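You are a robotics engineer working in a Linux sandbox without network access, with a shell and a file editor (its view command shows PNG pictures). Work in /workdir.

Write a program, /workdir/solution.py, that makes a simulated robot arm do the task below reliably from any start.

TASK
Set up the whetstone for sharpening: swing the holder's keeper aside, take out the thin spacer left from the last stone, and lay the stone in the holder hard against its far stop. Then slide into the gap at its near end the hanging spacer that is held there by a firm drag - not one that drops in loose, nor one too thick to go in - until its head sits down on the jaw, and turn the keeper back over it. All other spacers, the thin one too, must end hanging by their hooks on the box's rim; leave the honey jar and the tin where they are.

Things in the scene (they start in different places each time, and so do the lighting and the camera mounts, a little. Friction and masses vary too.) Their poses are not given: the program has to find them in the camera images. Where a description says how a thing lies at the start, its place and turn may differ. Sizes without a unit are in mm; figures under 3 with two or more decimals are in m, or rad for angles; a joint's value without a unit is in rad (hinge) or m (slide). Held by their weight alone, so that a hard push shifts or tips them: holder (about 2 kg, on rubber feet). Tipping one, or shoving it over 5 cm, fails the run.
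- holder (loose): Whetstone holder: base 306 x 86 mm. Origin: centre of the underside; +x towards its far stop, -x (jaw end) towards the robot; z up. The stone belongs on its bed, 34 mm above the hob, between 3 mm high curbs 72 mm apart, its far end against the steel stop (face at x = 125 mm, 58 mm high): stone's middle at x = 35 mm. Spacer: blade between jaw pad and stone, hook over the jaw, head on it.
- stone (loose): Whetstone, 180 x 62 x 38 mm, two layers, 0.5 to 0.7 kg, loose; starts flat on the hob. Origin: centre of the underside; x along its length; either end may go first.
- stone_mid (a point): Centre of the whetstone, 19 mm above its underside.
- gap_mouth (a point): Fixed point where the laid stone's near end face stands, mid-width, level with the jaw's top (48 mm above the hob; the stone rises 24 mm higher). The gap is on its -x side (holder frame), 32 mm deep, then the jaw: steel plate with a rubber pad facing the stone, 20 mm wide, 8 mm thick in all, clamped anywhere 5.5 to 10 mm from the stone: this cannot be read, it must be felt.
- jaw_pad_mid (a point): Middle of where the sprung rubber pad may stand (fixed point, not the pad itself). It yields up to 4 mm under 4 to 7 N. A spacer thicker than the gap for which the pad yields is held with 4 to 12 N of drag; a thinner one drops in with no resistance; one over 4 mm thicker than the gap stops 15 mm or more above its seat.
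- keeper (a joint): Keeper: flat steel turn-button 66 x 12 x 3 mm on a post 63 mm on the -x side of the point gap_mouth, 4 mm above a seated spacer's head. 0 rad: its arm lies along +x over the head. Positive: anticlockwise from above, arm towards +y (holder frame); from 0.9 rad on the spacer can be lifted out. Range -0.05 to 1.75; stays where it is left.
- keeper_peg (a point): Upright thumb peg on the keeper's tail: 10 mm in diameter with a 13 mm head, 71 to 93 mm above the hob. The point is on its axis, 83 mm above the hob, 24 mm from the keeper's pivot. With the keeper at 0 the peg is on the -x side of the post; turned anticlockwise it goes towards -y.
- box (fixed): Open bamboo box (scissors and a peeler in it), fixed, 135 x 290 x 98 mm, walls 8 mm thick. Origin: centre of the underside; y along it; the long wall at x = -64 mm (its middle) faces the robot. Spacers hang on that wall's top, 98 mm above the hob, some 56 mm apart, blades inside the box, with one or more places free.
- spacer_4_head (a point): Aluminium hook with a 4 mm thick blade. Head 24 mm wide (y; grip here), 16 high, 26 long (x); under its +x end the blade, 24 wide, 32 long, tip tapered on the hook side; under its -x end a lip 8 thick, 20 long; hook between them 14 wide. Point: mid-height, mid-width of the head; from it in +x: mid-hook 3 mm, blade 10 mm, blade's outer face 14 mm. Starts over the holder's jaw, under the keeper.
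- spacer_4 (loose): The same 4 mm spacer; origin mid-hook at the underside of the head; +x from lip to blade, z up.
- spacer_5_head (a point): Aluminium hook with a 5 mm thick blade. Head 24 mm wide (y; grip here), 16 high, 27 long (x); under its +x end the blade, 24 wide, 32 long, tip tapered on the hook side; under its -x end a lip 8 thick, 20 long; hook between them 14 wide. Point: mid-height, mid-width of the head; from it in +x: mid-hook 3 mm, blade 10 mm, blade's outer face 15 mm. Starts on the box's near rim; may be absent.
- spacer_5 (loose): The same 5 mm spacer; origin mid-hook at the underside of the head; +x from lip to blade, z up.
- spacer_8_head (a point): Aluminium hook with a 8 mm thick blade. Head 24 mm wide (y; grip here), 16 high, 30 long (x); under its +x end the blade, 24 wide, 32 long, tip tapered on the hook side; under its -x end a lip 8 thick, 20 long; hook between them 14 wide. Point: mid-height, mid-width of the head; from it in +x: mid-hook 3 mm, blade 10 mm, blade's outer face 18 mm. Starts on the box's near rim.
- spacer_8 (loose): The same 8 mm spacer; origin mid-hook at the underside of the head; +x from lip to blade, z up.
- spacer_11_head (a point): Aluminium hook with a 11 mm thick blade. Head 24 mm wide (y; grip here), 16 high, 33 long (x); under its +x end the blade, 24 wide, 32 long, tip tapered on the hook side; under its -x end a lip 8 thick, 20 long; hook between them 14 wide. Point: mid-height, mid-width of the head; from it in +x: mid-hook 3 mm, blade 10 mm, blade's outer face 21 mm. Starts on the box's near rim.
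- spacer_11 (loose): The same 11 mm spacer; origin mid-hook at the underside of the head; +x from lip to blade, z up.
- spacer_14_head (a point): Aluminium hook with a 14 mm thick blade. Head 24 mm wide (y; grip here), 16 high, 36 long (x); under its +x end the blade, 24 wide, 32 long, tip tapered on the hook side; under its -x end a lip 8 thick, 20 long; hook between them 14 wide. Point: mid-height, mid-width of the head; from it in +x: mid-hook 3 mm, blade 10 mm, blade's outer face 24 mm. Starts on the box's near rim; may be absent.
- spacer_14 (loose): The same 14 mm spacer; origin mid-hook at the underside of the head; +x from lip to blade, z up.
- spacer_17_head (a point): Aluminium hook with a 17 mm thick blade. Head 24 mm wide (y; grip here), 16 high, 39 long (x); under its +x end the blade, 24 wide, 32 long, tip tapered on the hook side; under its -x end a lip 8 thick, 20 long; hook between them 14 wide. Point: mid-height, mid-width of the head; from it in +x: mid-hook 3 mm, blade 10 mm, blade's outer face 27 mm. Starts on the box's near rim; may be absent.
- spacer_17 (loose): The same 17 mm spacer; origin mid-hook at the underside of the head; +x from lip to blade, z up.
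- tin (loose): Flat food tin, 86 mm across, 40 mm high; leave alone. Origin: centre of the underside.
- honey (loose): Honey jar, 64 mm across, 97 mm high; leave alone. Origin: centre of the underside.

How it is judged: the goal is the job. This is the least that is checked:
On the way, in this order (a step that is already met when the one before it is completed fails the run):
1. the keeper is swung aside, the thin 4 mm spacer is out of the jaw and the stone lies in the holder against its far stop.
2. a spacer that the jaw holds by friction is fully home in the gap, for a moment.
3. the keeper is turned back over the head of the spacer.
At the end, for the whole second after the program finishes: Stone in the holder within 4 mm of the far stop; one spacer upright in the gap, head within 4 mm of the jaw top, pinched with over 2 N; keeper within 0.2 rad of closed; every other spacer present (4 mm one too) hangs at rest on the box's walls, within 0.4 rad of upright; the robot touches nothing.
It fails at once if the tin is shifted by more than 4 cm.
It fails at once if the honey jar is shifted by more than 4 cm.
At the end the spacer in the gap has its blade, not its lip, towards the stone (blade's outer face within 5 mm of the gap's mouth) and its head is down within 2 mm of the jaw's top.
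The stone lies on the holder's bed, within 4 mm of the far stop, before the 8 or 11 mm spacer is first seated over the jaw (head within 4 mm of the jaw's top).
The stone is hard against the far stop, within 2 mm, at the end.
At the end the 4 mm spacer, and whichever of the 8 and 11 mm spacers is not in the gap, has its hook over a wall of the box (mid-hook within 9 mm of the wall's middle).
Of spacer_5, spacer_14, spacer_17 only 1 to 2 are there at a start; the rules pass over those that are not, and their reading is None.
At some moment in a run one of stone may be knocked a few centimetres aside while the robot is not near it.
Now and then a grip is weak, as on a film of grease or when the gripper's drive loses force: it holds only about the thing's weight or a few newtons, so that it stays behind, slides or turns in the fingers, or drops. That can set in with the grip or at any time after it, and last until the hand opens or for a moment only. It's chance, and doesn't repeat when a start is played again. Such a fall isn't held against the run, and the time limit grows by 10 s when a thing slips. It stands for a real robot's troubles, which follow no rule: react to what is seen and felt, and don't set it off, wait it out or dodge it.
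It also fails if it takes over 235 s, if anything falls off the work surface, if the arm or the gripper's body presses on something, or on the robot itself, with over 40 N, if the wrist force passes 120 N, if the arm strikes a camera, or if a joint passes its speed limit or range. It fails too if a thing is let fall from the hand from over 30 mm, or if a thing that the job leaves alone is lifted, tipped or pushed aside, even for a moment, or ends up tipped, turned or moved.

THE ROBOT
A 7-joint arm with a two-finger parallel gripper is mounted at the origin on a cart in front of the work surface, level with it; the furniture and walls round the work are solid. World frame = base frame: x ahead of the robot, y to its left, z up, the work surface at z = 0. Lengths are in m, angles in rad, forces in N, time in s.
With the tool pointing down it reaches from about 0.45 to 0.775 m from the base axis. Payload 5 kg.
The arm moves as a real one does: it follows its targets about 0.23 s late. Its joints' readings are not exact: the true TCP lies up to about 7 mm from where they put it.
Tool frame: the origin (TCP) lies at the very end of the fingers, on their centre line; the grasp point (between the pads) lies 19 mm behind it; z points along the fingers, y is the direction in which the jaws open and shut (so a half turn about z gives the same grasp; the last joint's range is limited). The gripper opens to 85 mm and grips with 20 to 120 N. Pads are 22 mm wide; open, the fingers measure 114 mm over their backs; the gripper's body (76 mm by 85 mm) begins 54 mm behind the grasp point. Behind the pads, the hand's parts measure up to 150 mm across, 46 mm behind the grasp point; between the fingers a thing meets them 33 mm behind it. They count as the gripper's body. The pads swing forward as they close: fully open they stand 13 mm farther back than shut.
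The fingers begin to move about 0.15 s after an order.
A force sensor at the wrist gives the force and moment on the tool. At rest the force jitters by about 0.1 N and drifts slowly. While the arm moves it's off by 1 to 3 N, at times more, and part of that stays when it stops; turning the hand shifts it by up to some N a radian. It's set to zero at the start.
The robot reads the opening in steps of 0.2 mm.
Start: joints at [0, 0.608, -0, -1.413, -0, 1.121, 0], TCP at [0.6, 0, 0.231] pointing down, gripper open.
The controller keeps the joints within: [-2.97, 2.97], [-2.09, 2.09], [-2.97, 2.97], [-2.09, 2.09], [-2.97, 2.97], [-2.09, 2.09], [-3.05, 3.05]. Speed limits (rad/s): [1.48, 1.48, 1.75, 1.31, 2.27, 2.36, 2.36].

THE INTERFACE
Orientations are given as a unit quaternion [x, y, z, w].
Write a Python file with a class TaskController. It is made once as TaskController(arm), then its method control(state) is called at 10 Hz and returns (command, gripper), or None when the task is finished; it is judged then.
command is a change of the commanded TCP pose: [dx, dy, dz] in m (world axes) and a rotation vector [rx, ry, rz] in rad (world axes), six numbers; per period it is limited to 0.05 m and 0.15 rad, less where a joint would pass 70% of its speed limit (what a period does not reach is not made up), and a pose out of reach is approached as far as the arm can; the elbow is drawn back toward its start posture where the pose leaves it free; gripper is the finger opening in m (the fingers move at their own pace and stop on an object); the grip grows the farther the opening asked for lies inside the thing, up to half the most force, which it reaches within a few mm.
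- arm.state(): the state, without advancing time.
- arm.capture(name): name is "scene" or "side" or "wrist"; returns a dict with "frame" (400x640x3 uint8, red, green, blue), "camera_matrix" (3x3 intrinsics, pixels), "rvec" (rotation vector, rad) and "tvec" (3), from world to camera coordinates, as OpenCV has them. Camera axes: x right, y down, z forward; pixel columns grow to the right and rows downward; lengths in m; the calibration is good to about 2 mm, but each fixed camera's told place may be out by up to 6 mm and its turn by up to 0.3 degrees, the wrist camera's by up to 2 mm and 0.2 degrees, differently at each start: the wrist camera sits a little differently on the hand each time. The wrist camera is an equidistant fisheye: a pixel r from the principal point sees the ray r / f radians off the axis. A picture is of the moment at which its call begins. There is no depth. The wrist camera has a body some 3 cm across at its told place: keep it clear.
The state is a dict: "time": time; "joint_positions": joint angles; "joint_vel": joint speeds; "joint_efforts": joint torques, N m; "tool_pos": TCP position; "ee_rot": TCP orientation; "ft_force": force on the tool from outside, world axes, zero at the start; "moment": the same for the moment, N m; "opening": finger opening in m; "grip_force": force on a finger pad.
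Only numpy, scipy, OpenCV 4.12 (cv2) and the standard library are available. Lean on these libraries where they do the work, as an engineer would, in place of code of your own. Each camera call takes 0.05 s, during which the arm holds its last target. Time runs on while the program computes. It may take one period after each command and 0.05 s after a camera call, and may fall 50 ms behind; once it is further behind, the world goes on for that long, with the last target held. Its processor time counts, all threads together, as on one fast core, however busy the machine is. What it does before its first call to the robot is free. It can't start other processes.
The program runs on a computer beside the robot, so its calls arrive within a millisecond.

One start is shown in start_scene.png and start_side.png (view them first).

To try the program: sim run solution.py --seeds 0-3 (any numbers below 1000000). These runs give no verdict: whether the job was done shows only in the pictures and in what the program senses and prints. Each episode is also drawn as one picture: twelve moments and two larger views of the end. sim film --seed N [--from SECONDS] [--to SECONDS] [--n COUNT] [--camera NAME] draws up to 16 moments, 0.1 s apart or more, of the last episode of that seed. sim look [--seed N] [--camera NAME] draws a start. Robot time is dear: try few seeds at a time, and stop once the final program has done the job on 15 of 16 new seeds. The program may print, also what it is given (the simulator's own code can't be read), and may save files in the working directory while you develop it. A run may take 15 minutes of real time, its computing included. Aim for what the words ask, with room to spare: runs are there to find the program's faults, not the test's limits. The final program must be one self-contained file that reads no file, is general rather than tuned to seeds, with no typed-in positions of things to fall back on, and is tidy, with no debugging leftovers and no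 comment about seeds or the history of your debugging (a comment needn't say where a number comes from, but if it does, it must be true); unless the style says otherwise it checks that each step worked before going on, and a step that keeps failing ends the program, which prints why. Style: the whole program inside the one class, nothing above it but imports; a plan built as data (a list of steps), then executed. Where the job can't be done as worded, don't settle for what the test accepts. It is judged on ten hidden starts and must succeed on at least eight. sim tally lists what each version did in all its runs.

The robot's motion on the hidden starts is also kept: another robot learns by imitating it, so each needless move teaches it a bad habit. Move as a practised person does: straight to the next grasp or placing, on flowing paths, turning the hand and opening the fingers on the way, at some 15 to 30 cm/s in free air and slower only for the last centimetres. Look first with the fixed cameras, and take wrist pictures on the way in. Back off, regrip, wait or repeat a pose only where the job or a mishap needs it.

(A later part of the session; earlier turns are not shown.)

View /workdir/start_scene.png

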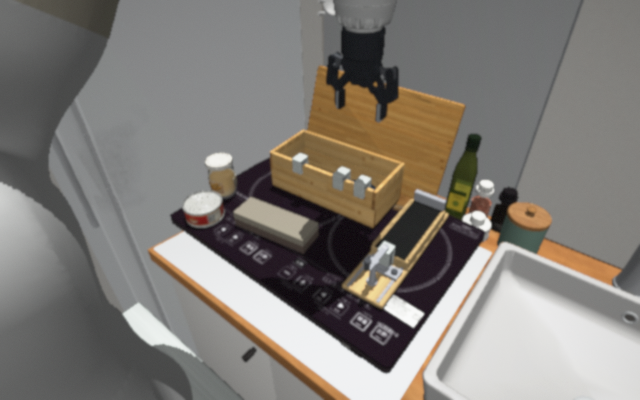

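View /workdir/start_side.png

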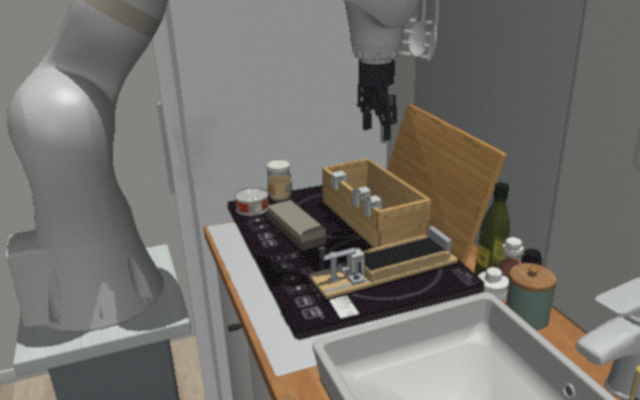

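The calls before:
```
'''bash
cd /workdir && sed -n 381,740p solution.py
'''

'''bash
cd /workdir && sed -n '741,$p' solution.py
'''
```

```text
        self.see(self.look("wrist"), spacer, [0.0005, 0.001, 0.002, 0, 0.01, 0.01, 0], 6, 0.5,
                 None if verdict == "held" else self.over_jaw(spacer))
        if verdict != "held" or spacer.pose[2, 3] > self.JAW_Z + 0.004:
            raise self.Setback(f"the {spacer.name} slipped in the fingers or is not home")
        return verdict

    def touch_stone(self, spacer):
        """Bring the blade's tip down to just over the jaw and lay the blade lightly against the stone's end.
        Returns the wrist force from before the touch."""
        ahead, unloaded = self.holder[:3, 0], []
        for _ in range(12):
            if len(unloaded) < 2 or self.height_over_jaw(spacer) > 0.05:
                unloaded.append(self.state["ft_force"])
            zero = np.mean(unloaded[-4:], 0)
            self.guard(zero, 20)
            yield from self.nudge(ahead * 0.0007 + self.descent(spacer, 0.035, 0))
            if (zero - self.state["ft_force"]) @ ahead > 1.2:
                self.yield_along(ahead)
                return zero
        self.yield_along(ahead, -0.004)
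        yield from self.pause(2)
        raise self.Setback(f"the {spacer.name} gives way in the fingers", "lay the stone")

    def slide_down(self, spacer, zero):
        """Follow the stone's end without side force until the head sits on the jaw, and judge the drag.
        If nothing stops the hand at the seat, the spacer has slipped in the fingers: None."""
        ahead, up = self.holder[:3, 0], self.holder[:3, 2]
        drags = []
        while True:
            height, force = self.height_over_jaw(spacer), self.state["ft_force"] - zero
            if 0.004 < height < 0.01:
                drags.append(force @ up)
            drag = np.median(drags) if drags else 0.0
            if force @ up > (drag + 6 if height < 0.004 else 24) or height < -0.006:
                break
            yield from self.nudge(ahead * np.clip(force @ ahead * 0.00003, -0.0004, 0.0004)
                                  + self.descent(spacer, 0.002, 0.0005))
        self.yield_along(up, 0.0003)
        print("gap", spacer.size, drag, height, force)
        if height > 0.029:
            raise self.Setback(f"the {spacer.name} has missed the gap", "lay the stone")
        if height > 0.012:
            return "thick"
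        if -0.006 <= height < 0.004:
            return "held" if drag > self.firm_drag else "loose"
        return None

    def descent(self, spacer, height, least):
        """This period's step down towards a height over the jaw, slowing as it comes near."""
        to_go = self.height_over_jaw(spacer) + self.aim[2] - self.state["tool_pos"][2] - height
        return -self.holder[:3, 2] * np.clip(to_go / 2, least, 0.003)

    def height_over_jaw(self, spacer):
        return (np.linalg.inv(self.holder) @ self.where(spacer))[2, 3] - self.JAW_Z

    def grip(self, thing, squeeze):
        zero, was, self.opening = self.state["ft_force"], self.opening, thing.width - squeeze
        for _ in range(10):
            if np.linalg.norm(self.state["ft_force"] - zero) > 40:
                self.opening = was
                self.guard(zero, 0)
            yield from self.pause(1)
            if self.state["grip_force"] > 10 and self.state["opening"] < thing.width + 0.002:
                break
        if abs(self.state["opening"] - thing.width) > 0.003 or self.state["grip_force"] < 10:
            self.opening = thing.width + 0.012
            yield from self.pause(3)
            raise self.Setback(f"the fingers have no firm hold on the {thing.name}")
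        x, _, z, _, pitch, _ = self.to_vector(np.linalg.inv(self.support("hand")) @ self.where(thing))
        self.held, thing.on, thing.pose = thing, "hand", self.to_pose([x, self.camera_shift, z, 0, pitch, 0])

    def release(self, on, opening, rise):
        thing, self.held, self.opening = self.held, None, opening
        self.put(thing, on, self.where(thing))
        for _ in range(10):
            yield from self.pause(1)
            if self.state["opening"] > thing.width + 0.002:
                break
        yield from self.move([self.to_pose(self.aim) @ self.frame(z=rise)], 0.12)

    def check_hold(self):
        """The fingers close up when the thing between them is gone."""
        thing = self.held
        if thing and self.state["opening"] < thing.width - 0.0012 and self.state["grip_force"] < 5:
            thing.pose, thing.on, self.held = self.where(thing), None, None
            self.halt()
            self.yield_along(np.eye(3)[2], 0.015)
            self.opening = thing.width + 0.011
            yield from self.pause(4)
            raise self.Setback(f"the {thing.name} slipped out of the fingers")

    def carry_pose(self, place):
        """The hand pose that brings the held thing to `place`."""
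        return place @ np.linalg.inv(self.held.pose)

    def hand_points(self, hand, opening):
        """The outer corners of the fingers, their linkage, the gripper's body and the wrist camera."""
        half, tip = opening * 500, self.setback(opening) * 1000
        corners = [(11, half + 8, tip), (9, half + 15, tip + 5), (10, half + 17, tip + 32), (13, half + 32.5, tip + 45),
                   (13, half + 32.5, tip + 57), (9, 69, 105), (38, 43, 96)]
        points = [(x * sx, y * sy, z) for x, y, z in corners for sx in (-1, 0, 1) for sy in (-1, 1)]
        points += [(80 + x, 15 + y, 128) for x in (-15, 15) for y in (-15, 15)]
        return self.apply(hand, np.array(points) / 1000)

    def room(self, points):
        """How far these points stay from everything but the stone if they come straight down to where they are."""
        least = np.inf
        for pose, parts in self.bodies(self.stone):
            limits = np.array(parts)[:, None, :6] / 1000
            local = self.apply(np.linalg.inv(pose), points)
            outside = np.maximum(np.maximum(limits[..., 0:4:2] - local[:, :2], local[:, :2] - limits[..., 1:4:2]), 0)
            least = min(least, np.maximum(np.linalg.norm(outside, axis=-1), local[:, 2] - limits[..., 5]).min())
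        return least

    # ------------------------------------------------------------------ motion

    def send(self, aim):
        """One control period. Averaging the last aims blends the moves into each other, and leading the
        result a little makes up for part of the arm's lag."""
        self.aim = aim
        self.trail = np.vstack([self.trail[1:], aim])
        target = self.trail[1:].mean(0) + self.LEAD * (self.trail[-1] - self.trail[0]) / 3
        step = target - self.sent
        target = self.sent + step / max(1, np.linalg.norm(step[:3]) / 0.04, np.linalg.norm(step[3:]) / 0.135)
        turn = Rotation.from_euler("ZYX", target[3:]) * Rotation.from_euler("ZYX", self.sent[3:]).inv()
        command = np.r_[target[:3] - self.sent[:3], turn.as_rotvec()]
        self.sent = target
        yield command, self.opening
        yield from self.check_hold()

    def pause(self, periods):
        for _ in range(periods):
            yield from self.send(self.aim)

    def nudge(self, shift):
        yield from self.send(self.aim + np.r_[shift, 0, 0, 0])

    def yield_along(self, direction, extra=0.0):
        """Take the target back, along one direction, to where the hand really is."""
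        direction = np.r_[direction, 0, 0, 0]
        here = np.r_[self.state["tool_pos"], 0, 0, 0]
        self.trail = self.trail + np.outer((here - self.trail) @ direction + extra, direction)
        self.aim = self.trail[-1]

    def halt(self):
        self.aim = self.sent
        self.trail = np.tile(self.aim, (4, 1))

    def guard(self, zero, limit):
        if np.linalg.norm(self.state["ft_force"] - zero) > limit:
            for direction in np.eye(3):
                self.yield_along(direction, 0.002 * direction[2])
            raise self.Setback("the hand ran into something")

    def move(self, poses, speeds, steer=None):
        """Flow through the poses. steer(periods left, legs done), if given, is called every period and may
        return a correction to the path."""
        points = np.array([self.aim, *map(self.to_vector, poses)])
        legs = np.diff(points, axis=0)
        radial = np.abs(np.diff(np.hypot(points[:, 0], points[:, 1])))
        times = np.cumsum(np.r_[0, np.max([np.linalg.norm(legs[:, :3], axis=1) / speeds, radial / self.RADIAL_SPEED,
                                           np.linalg.norm(legs[:, 3:], axis=1) / self.TURN_RATE], 0) + 1e-6])
        periods = int(np.ceil(times[-1] / 0.1))
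        for count in range(1, periods + 1):
            now = times[-1] * count / periods
            aim = np.array([np.interp(now, times, axis) for axis in points.T])
            correction = steer(periods - count, np.interp(now, times, np.arange(len(times)))) if steer else None
            yield from self.send(aim if correction is None else aim + correction)

    def reach(self, goal, drop, watch, ceiling, opening=None, settle=2):
        """Rise clear, arch over at no less than `ceiling` and come in along the fingers for the last `drop`
        to goal(), which is kept up to date by showing wrist pictures to watch() on the way."""
        end = self.to_vector(goal())
        first, last = self.aim.copy(), self.to_vector(self.within_reach(goal() @ self.frame(z=drop)))
        first[2] = max(first[2], self.floor)
        arch = first + np.outer([0.08, 0.92], last - first)
        if np.linalg.norm((last - first)[:2]) > 0.03:
            arch[:, 2] = np.maximum(arch[:, 2], ceiling)
        elif first[2] < last[2]:
            first[2] = arch[:, 2] = last[2]
        correction, forces = np.zeros(6), []

        def steer(left, leg):
            if leg < 4.2 or len(forces) < 2:
                forces.append(self.state["ft_force"])
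            if len(forces) > 5:
                self.guard(np.median(forces[-4:], 0), 8)
            if opening is not None and leg > 1.5:
                self.opening = opening
            if left % 3 == 0 and leg > 1:
                watch(self.look("wrist"))
                correction[:] = self.to_vector(goal()) - end
            return correction * np.clip(leg - 2, 0, 1)

        self.floor = last[2]
        poses = [self.to_pose(vector) for vector in (first, *arch, last, end)]
        yield from self.move(poses, np.array([self.MEDIUM, 0.2, self.FAST, self.MEDIUM, self.SLOW]), steer)
        for _ in range(settle):
            self.guard(np.median(forces[-4:], 0), 8)
            yield from self.pause(1)

    def stand_back(self, height):
        """Rise, if need be, to where the wrist camera has a view of what went wrong."""
        if self.aim[2] < height:
            yield from self.move([self.shifted(self.to_pose(self.aim), height - self.aim[2])], self.MEDIUM)
            yield from self.pause(2)

    def feel(self, direction, travel, force):
        """Creep until something pushes back, and stay there lightly."""
        zero = self.state["ft_force"]
        for _ in range(int(travel / 0.0007)):
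            yield from self.nudge(direction * 0.0007)
            if (zero - self.state["ft_force"]) @ direction > force:
                self.yield_along(direction)
                yield from self.pause(1)
                return

    def within_reach(self, pose):
        """Tilt the hand about its tip, wrist outwards, if the wrist would come too close to the shoulder."""
        wrist = self.apply(pose, [0, 0, self.HAND_LENGTH])
        short = self.NEAREST_WRIST - np.linalg.norm(wrist - [0, 0, self.SHOULDER_Z])
        axis = np.array([-wrist[1], wrist[0], 0]) / np.hypot(*wrist[:2])
        tilted = pose.copy()
        tilted[:3, :3] = Rotation.from_rotvec(axis * max(short, 0) / self.HAND_LENGTH).as_matrix() @ pose[:3, :3]
        return tilted

    # ------------------------------------------------------------------ keeping track of things

    def new_spacer(self, size, on, pose):
        spacer = SimpleNamespace(width=0.024, on=on, pose=pose, misses=0, verdict=None, readings=[])
        self.resize(spacer, size)
        return spacer

    def resize(self, spacer, size):
        spacer.size, spacer.name, outer = size, f"{size:.0f} mm spacer", 7 + size
        spacer.parts = [(-15, outer, -12, 12, 0, 16, self.METAL), (-15, -7, -12, 12, -20, 0, self.METAL),
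                        (7, outer, -12, 12, -22, 0, self.METAL), (7 + size / 2, outer, -12, 12, -32, -22, self.METAL)]

    def support(self, on):
        if on == "hand":
            return self.hand_pose(self.state)
        return {"box": self.box, "holder": self.holder}.get(on, np.eye(4))

    def where(self, thing):
        return self.support(thing.on) @ thing.pose

    def put(self, thing, on, pose):
        """Note that a thing, whose pose in the world is given, now goes with `on`."""
        thing.on, thing.pose, thing.misses = on, np.linalg.inv(self.support(on)) @ pose, 0

    def bodies(self, *skip):
        """All that is known to stand somewhere, as (pose, blocks), but for the things or blocks given."""
        fixtures = [(self.box, self.BOX), (self.holder, self.HOLDER), (self.holder, self.FITTINGS),
                    (self.holder @ self.frame(self.PIVOT_X, yaw=self.keeper), self.KEEPER), (self.tin, self.TIN)]
        return ([(pose, parts) for pose, parts in fixtures if pose is not None and all(parts is not s for s in skip)]
                + [(self.where(t), t.parts) for t in (self.stone, *self.spacers)
                   if t.on and all(t is not s for s in skip)])

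    def home_in(self, view, guesses, parts, others):
        """Fit an upright thing from rough guesses; returns the best pose and the share of its edges found."""
        rough = [self.fit(view, pose, parts, others, [0.006, 0.006, 0, 0, 0, 0.04, 0], 0.015, 10) for pose in guesses]
        best = max(rough, key=lambda result: result.seen)
        best = self.fit(view, best.pose, parts, others, [0.002, 0.002, 0.002 * view.fisheye, 0, 0, 0.01, 0], 0.008, 4)
        return best.pose, best.seen

    def find_fixtures(self, views):
        wrist, yaws = views[2], np.arange(-0.6, 0.61, 0.05)
        wood = [self.likeness(view, self.WOOD) for view in views]
        walls = np.min([self.plan_view(views[i], wood[i], z) for i in (0, 1) for z in (0.01, 0.09)], 0)
        guesses = self.search((walls + self.plan_view(wrist, wood[2], self.RIM_Z)) / 2, yaws, 8,
                              [(-90, 80, -165, 165, -1), (-67, 67, -145, 145, 1), (-50, 50, -125, 125, 0)])
        self.box, box_seen = self.home_in(wrist, guesses, self.BOX, [])
        lit = np.mean([self.plan_view(view, np.maximum(image, self.ramp(view.light, 62, 82)), self.BED_Z)
                       for view, image in zip(views, wood)], 0)
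        guesses = self.search(lit, yaws, 4, [
            (-150, 140, -30, 30, 2), (-50, 120, -40, 40, 3), (-90, -65, -30, 30, 4), (-50, 120, -30, 30, -1),
            (-160, 120, 60, 70, -1), (-160, 120, -75, -62, -1), (-190, -170, -45, 45, -1)])
        holder, holder_seen = self.home_in(views[0], guesses, self.HOLDER, [(self.box, self.BOX)])
        self.holder, _ = self.home_in(wrist, [holder], self.HOLDER, [(self.box, self.BOX)])
        print("fix", box_seen, holder_seen, _)
        if min(box_seen, holder_seen) < 0.4:
            raise self.Setback("the box or the holder is not to be seen")

    def find_stone(self, views, anywhere=False):
        """Look for the stone flat on the hob; after a mishap also on the holder, and propped up at a slant."""
        stone, (scene, _, wrist) = self.stone, views
        stone.on = None
        beige, others = [self.likeness(view, self.STONE) for view in views], self.bodies()

        def guesses(level, count):
            top, below = (np.min([self.plan_view(view, image, level + z) for view, image in zip(views[:2], beige)], 0)
                          for z in (0.037, 0.022))
            evidence = (top + np.minimum(top, below) + self.plan_view(wrist, beige[2], level + 0.037)) / 3
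            return [self.shifted(pose, level) for pose in self.search(
                evidence, np.arange(0, np.pi, 0.1), count, [(-105, 105, -46, 46, -1), (-90, 90, -31, 31, 1)])]

        def judge(pose, free):
            for doubt, reach in ((1.0, 14), (0.7, 10), (0.4, 6)):
                sigma = np.array([0.005, 0.005, 0.005 * free, 0.1 * free, 0.06 * free, 0.03, 0]) * doubt
                near = self.fit(wrist, pose, stone.parts, others, sigma, 0.006, reach)
                pose = near.pose
            far = self.fit(scene, pose, stone.parts, others, [0.004, 0.004, 0.002, 0, 0, 0.008, 0], 0.008, 4)
            covered = np.mean([self.sample(image, self.project(view, self.apply(pose, face)))
                               for view, image in zip(views, beige)])
            buried = self.room(self.apply(pose, core)) <= 0
            return near.seen + far.seen + 2 * covered - 0.1 * free - 2 * buried, pose

        face = np.stack(np.meshgrid(np.linspace(-0.086, 0.086, 16), np.linspace(-0.028, 0.028, 8), 0.038), -1)[:, :, 0]
        core = self.outline([(-84, 84, -25, 25, 7, 38)], 0.02)[0]
        found = [judge(self.home_in(scene, guesses(level, 5), stone.parts, others)[0], False)
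                 for level in ((0, self.BED_Z) if anywhere else (0,))]
        if anywhere:
            slants = [(0, 0), (0.2, 0), (-0.2, 0), (0, 0.35), (0, -0.35)]
            found += [judge(pose @ self.to_pose([0, 0, 0, 0, *slant]), True)
                      for level in (0.017, self.BED_Z, 0.05) for pose in guesses(level, 2) for slant in slants]
        merit, pose = max(found, key=lambda candidate: candidate[0])
        print("stone", merit, len(found), self.to_vector(pose))
        if merit < 1.4:
            raise self.Setback("the stone is not to be seen")
        self.put(stone, "hob", pose)

    def find_tin(self, views):
        """The tin is a light disc with a red label under it."""
        red = [self.ramp(view.rgb[..., 0] / (view.rgb[..., 1] + 10), 1.5, 1.9) for view in views]
        label = np.min([cv2.dilate(self.plan_view(view, image, 0.02), np.ones((21, 21), np.uint8))
                        for view, image in zip(views, red)], 0)
        lid = np.min([self.plan_view(view, self.likeness(view, self.METAL), 0.04) for view in views], 0)
        solid = np.min([self.plan_view(view, self.ramp(view.rgb[..., 0], 70, 90), z)
                        for view in views for z in (0.01, 0.038)], 0)
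        self.tin = self.search(solid * (1 + lid) / 2, [0], 1, [
            (-70, 70, -70, 70, -1), (-48, 48, -48, 48, 0), (-41, 41, -20, 20, 1), (-20, 20, -41, 41, 1),
            (-31, 31, -31, 31, 1)], label)[0]

    def find_hanging(self, scene, wrist):
        places = np.arange(-0.135, 0.135, 0.002)
        top = np.stack(np.meshgrid(np.linspace(-0.011, 0.008, 4), np.linspace(-0.01, 0.01, 5), [0.016]), -1)
        points = top.reshape(-1, 3) + [self.WALL_X, 0, self.RIM_Z] + places[:, None, None] * [0, 1, 0]
        metal = sum(self.sample(self.likeness(view, self.METAL), self.project(view, self.apply(box, points))).mean(1)
                    for view, box in ((wrist, self.box), (scene, self.home_in(scene, [self.box], self.BOX, [])[0])))
        peaks = find_peaks(gaussian_filter1d(metal / 2, 2), height=0.5, distance=18)[0]
        if not 2 <= len(peaks) <= 5:
            raise self.Setback("the spacers on the box are not to be made out")
        self.spacers += [self.new_spacer(11, "box", self.frame(self.WALL_X, places[i], self.RIM_Z)) for i in peaks]
        for spacer in self.spacers[1:]:
            result = self.fit(wrist, self.where(spacer), spacer.parts, self.bodies(spacer),
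                              [0.0015, 0.003, 0, 0, 0, 0.02, 0.003], 0.002, 8)
            self.put(spacer, "box", result.pose)
            self.resize(spacer, np.clip(11 + result.thicker * 1000, 4, 18))
        self.gauge(wrist)

    def gauge(self, view):
        """Measure the hanging spacers' blades, and name them from all readings so far: each size is there
        once at most, and 8 and 11 always."""
        spacers = self.spacers[1:]
        for spacer in spacers:
            if spacer.on == "box":
                result = self.fit(view, self.where(spacer), spacer.parts, self.bodies(spacer),
                                  [0.0012, 0.001, 0, 0, 0, 0.01, 0.002], 0.003, 7)
                if result.seen > 0.6:
                    self.put(spacer, "box", result.pose)
```

```text
                spacer.readings.append((spacer.size + result.thicker * 1000, result.seen ** 2 / result.variance))
        costs = [{size: sum(weight * min(abs(value - size), 3) for value, weight in spacer.readings)
                  for size in (5, 8, 11, 14, 17)} for spacer in spacers]
        orders = [order for others in combinations((5, 14, 17), len(spacers) - 2)
                  for order in permutations((8, 11, *others))]
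        for spacer, size in zip(spacers, min(orders, key=lambda order: sum(map(dict.get, costs, order)))):
            self.resize(spacer, size)

    def find_spacer(self, spacer):
        """Look for a spacer that got away: it may hang anywhere on the rim, or stand more or less deep in the jaw."""
        view = self.look("wrist")
        self.watch_box(view)
        self.watch_holder(view)
        free = [y for y in np.arange(-0.124, 0.125, 0.008) if self.room_on_rim(y) > 0.024]
        on_rim = [self.box @ self.frame(self.WALL_X, y, self.RIM_Z) for y in free]
        if not self.see(view, spacer, [0.002, 0.003, 0.002, 0, 0.05, 0.02, 0], 8, 0.65, on_rim + self.over_jaw(spacer)):
            raise self.Setback(f"the {spacer.name} is neither on the rim nor in the jaw")
        self.put(spacer, "box" if spacer.pose[2, 3] > self.RIM_Z - 0.01 else "holder", spacer.pose)

    def over_jaw(self, spacer):
        return [self.holder @ self.seat(spacer) @ self.frame(z=height) for height in np.arange(0, 0.025, 0.004)]

    def seat(self, spacer):
        return self.frame(self.GAP_X - 0.007 - max(spacer.size, 5) / 1000, 0, self.JAW_Z)

    def room_on_rim(self, y):
        return min(abs(y - spacer.pose[1, 3]) for spacer in self.spacers if spacer.on == "box")

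    def see(self, view, thing, sigma, reach, least=0.4, guesses=None):
        """Update a thing's pose from a picture, if it is seen about where it should be or near one of the
        guesses, of which the first is the likeliest. A miss is counted only if the thing should have shown."""
        results = []
        for pose in guesses or [self.where(thing)]:
            results.append(self.fit(view, pose, thing.parts, self.bodies(thing), sigma, thing.width / 12, reach))
            if results[0].seen > 0.88:
                break
        best = max(results, key=lambda result: result.seen + 0.1 * (result is results[0]))
        if best.seen > least:
            self.put(thing, thing.on, best.pose)
        elif best.points > 30:
            thing.misses += 1
        return best.seen > least

    def watch_holder(self, view):
        self.watch_held(view)
        result = self.fit(view, self.holder, self.HOLDER, self.bodies(self.HOLDER),
                          [0.002, 0.002, 0.001, 0, 0, 0.008, 0], 0.008, 6)
        if result.seen > 0.4:
            self.holder = result.pose

    def watch_box(self, view):
        self.watch_held(view)
        result = self.fit(view, self.box, self.BOX, self.bodies(self.BOX), [0.002, 0.002, 0.001, 0, 0, 0.008, 0], 0.012, 6)
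        if result.seen > 0.4:
            self.box = result.pose
            if self.held and self.stone.on == "hob":
                self.gauge(view)

    def watch_stone(self, view):
        """Follow the stone on the way to it. Its long edges alone would not show a knock along them."""
        self.watch_box(view)
        pose = self.where(self.stone)
        slant = 0.02 * (pose[2, 2] < 0.999)
        self.see(view, self.stone, [0.005, 0.004, 0.001, slant, slant, 0.02, 0], 10, 0.4,
                 [pose @ self.frame(along) for along in (0, -0.016, 0.016, -0.032, 0.032)])
        if self.stone.misses > 1:
            self.halt()
            raise self.Setback("the stone is not where it was")

    def watch_held(self, view):
        """Follow the held thing if it sinks or turns between the fingers. Low down the background is too
        busy to tell, and contact is felt instead."""
        thing = self.held
        if not thing or self.state["tool_pos"][2] < 0.11:
            return
        pose, others = self.where(thing), self.bodies(thing)
        pivot = self.apply(np.linalg.inv(thing.pose), [0, 0, 0.012])
        is_stone = thing is self.stone

        def fit(guess, sigma, reach):
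            return self.fit(view, guess, thing.parts, others, sigma, 0.004 if is_stone else 0.002, reach, pivot)

        still = fit(pose, [0.002 if is_stone else 0.0004, 0.0015, 0.0002, 0, 0.002, 0.005, 0], 8)
        if still.seen > 0.7:
            x, y, _ = (np.linalg.inv(self.support("hand")) @ still.pose)[:3, 3]
            self.camera_shift = thing.pose[1, 3] = (self.camera_shift + y) / 2
            if is_stone:
                thing.pose[0, 3] = x
        if still.seen > 0.8:
            return
        slips = [(0.003, 0), (0.012, 0), (0.021, 0)] if is_stone else [(0.004, 0), (0, 0.2)]
        guesses = [pose @ self.to_pose([*pivot - [0, 0, sunk], 0, pitch, 0]) @ self.frame(*-pivot) for sunk, pitch in slips]
        rough = max((fit(guess, [0.0015, 0.001, 0.003, 0, 0.07, 0.004, 0], 14) for guess in guesses),
                    key=lambda result: result.seen * result.points)
        moved = fit(rough.pose, [0.001, 0.0005, 0.001, 0, 0.02, 0.004, 0], 4)
        if (moved.seen > max(0.85, still.seen + 0.18) and moved.seen * moved.points > 1.1 * still.seen * still.points
                and self.apply(moved.pose - pose, pivot)[2] < 0.003):
            print("slid", self.state["time"], still.seen, moved.seen, self.to_vector(np.linalg.inv(pose) @ moved.pose))
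            self.put(thing, "hand", moved.pose)

    def watch_laid(self, view):
        """Measure the stone in the holder, from where it was and from where a knock could have left it."""
        self.watch_holder(view)
        x, y, _, yaw, _, _ = self.to_vector(self.stone.pose)
        guesses = [self.holder @ self.frame(x, y, self.BED_Z, yaw) for x, y, yaw in (
            (x, y, yaw), (self.STONE_X, 0, 0), (self.STONE_X - 0.008, 0, 0))]
        self.see(view, self.stone, [0.002, 0.002, 0.001, 0.01, 0.01, 0.01, 0], 8, 0.5, guesses)

    def stone_gap(self):
        """How far the stone lies from the stop; infinite unless it lies on the bed between the curbs."""
        x, y, z, *turns = self.to_vector(self.stone.pose)
        on_bed = abs(y) < 0.007 and z < self.BED_Z + 0.003 and np.all(np.abs(turns) < [0.06, 0.025, 0.04])
        return self.STONE_X - x if self.stone.on == "holder" and on_bed else np.inf

    def stone_is_home(self):
        """A stone that has been knocked sideways does not get the benefit of the doubt."""
        return self.stone_gap() < (self.SNUG if abs(self.stone.pose[1, 3]) < 0.0025 else 0.0003)

    def see_keeper(self, view, start):
        """Read the keeper's angle: near where it should be, or failing that anywhere along its way."""
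        pivot, others = self.holder @ self.frame(self.PIVOT_X), self.bodies(self.KEEPER)
        results = [self.fit(view, pivot @ self.frame(yaw=angle), self.KEEPER, others,
                            [0.0007, 0.0007, 0, 0, 0, 0.08, 0], 0.002, 9) for angle in np.linspace(self.keeper, start, 7)]
        best = max(results, key=lambda result: result.seen + 0.15 * (result is results[0]))
        self.keeper = self.heading(np.linalg.inv(pivot) @ best.pose)
        print("keeper", self.keeper, best.seen)

    def keeper_is_at(self, goal):
        return self.keeper > 1.05 if goal else abs(self.keeper) < 0.12

    # ------------------------------------------------------------------ pictures

    def look(self, name):
        self.state = self.arm.state()
        return self.make_view(name, self.arm.capture(name), self.state)

    def make_view(self, name, shot, state):
        rgb = shot["frame"].astype(np.float32)
        if name not in self.casts:
            pixels = rgb[::4, ::4].reshape(-1, 3)
            grey = pixels[(pixels.min(1) > 70) & (np.ptp(pixels, axis=1) < 0.2 * pixels.mean(1))]
            self.casts[name] = np.median(grey / grey.mean(1, keepdims=True), 0) if len(grey) else np.float32(1)
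        rgb /= self.casts[name]
        half, tip = state["opening"] * 500, self.setback(state["opening"]) * 1000
        hand = [(-38, 38, -45, 45, 96, 300, self.OPAQUE)]
        for side, (x, inner, outer, low, high) in product((-1, 1), (
                (12, half, half + 9, tip - 1, tip + 40), (9, half, half + 17, tip + 4, tip + 40),
                (15, half, half + 25, tip + 40, 100), (19, half * 0.7, 75, tip + 55, 100))):
            hand.append((-x, x, *sorted((side * inner, side * outer)), low, high, self.OPAQUE))
        turn, matrix = cv2.Rodrigues(np.asarray(shot["rvec"], float))[0], shot["camera_matrix"]
        return SimpleNamespace(fisheye=name == "wrist", turn=turn, eye=-turn.T @ np.ravel(shot["tvec"]),
                               focal=matrix[0, 0], centre=matrix[:2, 2], hand=(self.hand_pose(state), hand), rgb=rgb,
                               light=cv2.transform(rgb, np.full((1, 3), 1 / 3)), warm=rgb[..., 0] - rgb[..., 2])

    @staticmethod
    def project(view, points):
        p = (points - view.eye) @ view.turn.T
        if view.fisheye:
            r = np.maximum(np.hypot(p[..., 0], p[..., 1]), 1e-9)
            scale = np.arctan2(r, p[..., 2]) / r
        else:
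            scale = 1 / p[..., 2]
        return p[..., :2] * (view.focal * scale)[..., None] + view.centre

    @staticmethod
    def rays(view, pixels):
        m = (pixels - view.centre) / view.focal
        r = np.maximum(np.linalg.norm(m, axis=-1, keepdims=True), 1e-9)
        angle = r if view.fisheye else np.arctan(r)
        return np.concatenate([m / r * np.sin(angle), np.cos(angle)], -1) @ view.turn

    @staticmethod
    def sample(image, pixels):
        uv = pixels.astype(np.float32)
        return cv2.remap(image, uv[..., 0], uv[..., 1], cv2.INTER_LINEAR)

    def likeness(self, view, material):
        """How much each pixel looks like the material, 0 to 1, in light or in shadow."""
        tint = view.warm / (3 * view.light + 30)
        if material == self.WOOD:
            return self.ramp(tint, 0.09, 0.14)
        if material == self.METAL:
            return self.ramp(tint, 0.06, 0.03) * self.ramp(view.light, 55, 75)
        yellow = (view.rgb[..., 1] - view.rgb[..., 2]) / (3 * view.light + 30)
        return self.ramp(tint, 0.14, 0.10) * self.ramp(yellow, 0.010, 0.022) * self.ramp(view.light, 50, 70)

    def plan_view(self, view, image, z):
        """The picture laid onto the level plane at height z."""
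        x0, x1, y0, y1 = self.AREA
        x, y = np.mgrid[x0:x1:self.CELL, y0:y1:self.CELL]
        return self.sample(image, self.project(view, np.stack([x, y, np.full(x.shape, z)], -1)))

    def search(self, evidence, yaws, count, patches, allowed=1.0):
        """The best few places and turns in a plan view for a pattern of weighted rectangles (mm)."""
        n = int(max(np.hypot(max(map(abs, p[:2])), max(map(abs, p[2:4]))) for p in patches) / 1000 / self.CELL) + 1
        u, v = np.mgrid[-n:n + 1, -n:n + 1] * self.CELL * 1000
        pattern = np.zeros(u.shape, np.float32)
        for x0, x1, y0, y1, weight in patches:
            pattern[(u >= x0) & (u <= x1) & (v >= y0) & (v <= y1)] = weight
        pattern /= np.where(pattern > 0, pattern[pattern > 0].sum(), -pattern[pattern < 0].sum())
        padded = np.pad(evidence.astype(np.float32), n)
        turned = [cv2.warpAffine(pattern, cv2.getRotationMatrix2D((n, n), np.degrees(yaw), 1), u.shape) for yaw in yaws]
        scores = np.array([cv2.matchTemplate(padded, template, cv2.TM_CCORR) for template in turned]) * allowed
        poses = []
        for _ in range(count):
            k, i, j = np.unravel_index(scores.argmax(), scores.shape)
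            poses.append(self.frame(self.AREA[0] + i * self.CELL, self.AREA[2] + j * self.CELL, 0, yaws[k]))
            scores[:, max(i - 2, 0):i + 3, max(j - 2, 0):j + 3] = -1
        return poses

    def cast(self, view, pixels, bodies):
        """Depth, material and expected brightness of what the models show at these pixels."""
        rays = self.rays(view, pixels)
        depth, material, facing = np.full(len(rays), np.inf), np.zeros(len(rays), int), np.ones(len(rays))
        for pose, parts in bodies:
            parts = np.array(parts, float)
            eye = (view.eye - pose[:3, 3]) @ pose[:3, :3]
            inverse = 1 / ((rays @ pose[:3, :3]).T[:, None, :] + 1e-12)
            a = (parts[:, 0:6:2] / 1000 - eye).T[..., None] * inverse
            b = (parts[:, 1:6:2] / 1000 - eye).T[..., None] * inverse
            enter = np.minimum(a, b)
            near = enter.max(0)
            near[(near > np.maximum(a, b).min(0)) | (near < 0)] = np.inf
            hit = np.flatnonzero(near.min(0) < depth)
            part = near[:, hit].argmin(0)
            depth[hit], material[hit] = near[part, hit], parts[part, 6]
            facing[hit] = np.abs(pose[2, enter[:, part, hit].argmax(0)])
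        return depth, material, self.ALBEDO[material] * (0.55 + 0.45 * facing)

    @staticmethod
    def outline(parts, spacing):
        """Points along the edges of the blocks, with the edges' directions."""
        points, along = [], []
        for part, axis in product(parts, range(3)):
            grid = list(np.reshape(part[:6], (3, 2)) / 1000)
            low, high = grid[axis] + [0.0015, -0.0015]
            if high - low >= 0.003:
                grid[axis] = np.linspace(low, high, int((high - low) / spacing) + 2)
                points.append(np.stack(np.meshgrid(*grid), -1).reshape(-1, 3))
                along.append(np.tile(np.eye(3)[axis], (len(points[-1]), 1)))
        return np.vstack(points), np.vstack(along)

    def edges(self, view, pose, parts, others, spacing, reach, pivot):
        """For every edge point that should show: how strong an edge of the expected kind the picture has
        at each half pixel across it, and how many pixels each of the fit's parameters would move it."""
        local, along = self.outline(parts, spacing)
        world = self.apply(pose, local)
        pixels = self.project(view, world)
        bodies = [(pose, parts), view.hand, *others]
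        keep = np.all((pixels > reach + 2) & (pixels < np.array(view.light.shape[::-1]) - reach - 3), 1)
        keep[keep] = self.cast(view, pixels[keep], bodies)[0] > np.linalg.norm(world[keep] - view.eye, axis=1) - 0.0005
        local, along, world, pixels = local[keep], along[keep], world[keep], pixels[keep]
        slope = np.stack([self.project(view, world + 1e-4 * pose[:3, i]) - pixels for i in range(3)], 1) / 1e-4
        normal = np.einsum("ni,nij->nj", along, slope)[:, ::-1] * [1, -1]
        normal /= np.linalg.norm(normal, axis=1, keepdims=True) + 1e-9

        # What lies on either side decides whether to look for a step in colour or in brightness.
        probes = pixels + np.array([-1.8, -0.3, 0.3, 1.8])[:, None, None] * normal
        _, material, shade = (a.reshape(4, -1) for a in self.cast(view, probes.reshape(-1, 2), bodies))
        warmth, brightness = self.WARMTH[material] * 4, np.log(shade) * 2
        by_colour = np.abs(warmth[2] - warmth[1]) > np.minimum(np.abs(brightness[2] - brightness[1]) - 0.5, 2).clip(0)
        expected = np.where(by_colour, warmth, brightness)
        step = expected[2] - expected[1]
        keep = ((np.abs(step) > 0.8) & (np.abs(expected[3] - expected[0] - step) < 0.4)
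                & np.all(material != self.OPAQUE, 0))
        if not keep.any():
            return [], []
        local, slope, pixels, normal, by_colour, step = (
            a[keep] for a in (local, slope, pixels, normal, by_colour, step))
        line = pixels[:, None] + np.arange(-2 * reach - 2, 2 * reach + 3)[:, None] / 2 * normal[:, None]
        profile = np.where(by_colour[:, None], self.sample(view.warm, line), self.sample(view.light, line))
        shift = np.einsum("nij,nj->ni", slope, normal)
        jacobian = np.c_[shift, np.cross(local - pivot, shift), shift[:, 0] * (local[:, 0] > 0.0075)]
        return (profile[:, 4:] - profile[:, :-4]) * np.sign(step)[:, None], jacobian

    def fit(self, view, pose, parts, others, sigma, spacing, reach, pivot=np.zeros(3)):
        """Move a model by up to `reach` pixels onto the edges in a picture. sigma is the doubt in its x, y
        and z, in its turns about them through `pivot`, and in a spacer's thickness."""
        sigma = np.array(sigma, float) + 1e-7
        response, jacobian = self.edges(view, pose, parts, others, spacing, reach, pivot)
        if len(response) < 12:
            return SimpleNamespace(pose=pose, points=0, seen=0.0, thicker=0.0, variance=1.0)
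        rows, last, scaled = np.arange(len(response)), response.shape[1] - 1, jacobian * sigma

        # First the trial offset that meets the most edges, then robust least squares on the edges near it.
        merit = (response.clip(0) / (response.clip(0) + 25)).astype(np.float32)
        merit[:, [0, -1]] = 0
        best = np.zeros(7)
        for spread in (1.0, 0.5, 0.25):
            trials = best + spread * self.SCATTER
            column = np.clip(trials @ (2 * scaled.T) + last / 2 + 0.5, 0, last).astype(np.int32)
            best = trials[np.argmax(merit[rows, column].mean(1) - 0.004 * (trials ** 2).sum(1))]
        for window in (4, 3, 2):
            centre = np.rint(2 * scaled @ best + last / 2).astype(int)
            near = np.clip(centre[:, None] + np.arange(-window, window + 1), 1, last - 1)
            peak = near[rows, response[rows[:, None], near].argmax(1)]
            left, top, right = (response[rows, peak + i] for i in (-1, 0, 1))
            offset = (peak - last / 2 + 0.5 * (right - left) / np.maximum(2 * top - left - right, 1e-3)) / 2
            trust = self.ramp(top, 5, 17) * (top >= np.maximum(left, right))
            for _ in range(3):
                weight = 0.7 * trust / (1 + ((offset - scaled @ best) / 0.5) ** 2)
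                information = scaled.T @ (scaled * weight[:, None]) + np.eye(7)
                best = np.linalg.solve(information, scaled.T @ (weight * offset))
        change, move = best * sigma, self.frame(*(pivot + best[:3] * sigma[:3]))
        move[:3, :3] = Rotation.from_rotvec(change[3:6]).as_matrix()
        return SimpleNamespace(pose=pose @ move @ self.frame(*-pivot), thicker=change[6], points=len(rows),
                               seen=np.mean(trust * (np.abs(offset - scaled @ best) < 1.0)),
                               variance=np.linalg.inv(information)[6, 6])

    # ------------------------------------------------------------------ geometry

    @staticmethod
    def frame(x=0.0, y=0.0, z=0.0, yaw=0.0):
        c, s = np.cos(yaw), np.sin(yaw)
        return np.array([[c, -s, 0, x], [s, c, 0, y], [0, 0, 1, z], [0, 0, 0, 1.0]])

    @staticmethod
    def to_vector(pose):
        """x, y, z, yaw, pitch, roll."""
        return np.r_[pose[:3, 3], Rotation.from_matrix(pose[:3, :3]).as_euler("ZYX")]

    @staticmethod
    def to_pose(vector):
        pose = np.eye(4)
        pose[:3, :3], pose[:3, 3] = Rotation.from_euler("ZYX", vector[3:]).as_matrix(), vector[:3]
        return pose

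    @staticmethod
    def hand_pose(state):
        pose = np.eye(4)
        pose[:3, :3], pose[:3, 3] = Rotation.from_quat(state["ee_rot"]).as_matrix() * [1, -1, -1], state["tool_pos"]
        return pose

    def shifted(self, pose, height):
        return self.frame(z=height) @ pose

    @staticmethod
    def apply(pose, points):
        return np.asarray(points) @ pose[:3, :3].T + pose[:3, 3]

    @staticmethod
    def heading(pose):
        return np.arctan2(pose[1, 0], pose[0, 0])

    @staticmethod
    def setback(opening):
        """How far the fingertips stand behind the TCP at this opening."""
        return 0.013 * (max(opening - 0.009, 0.0) / 0.076) ** 2

    @staticmethod
    def ramp(values, low, high):
        return np.clip((values - low) / (high - low), 0, 1)
```

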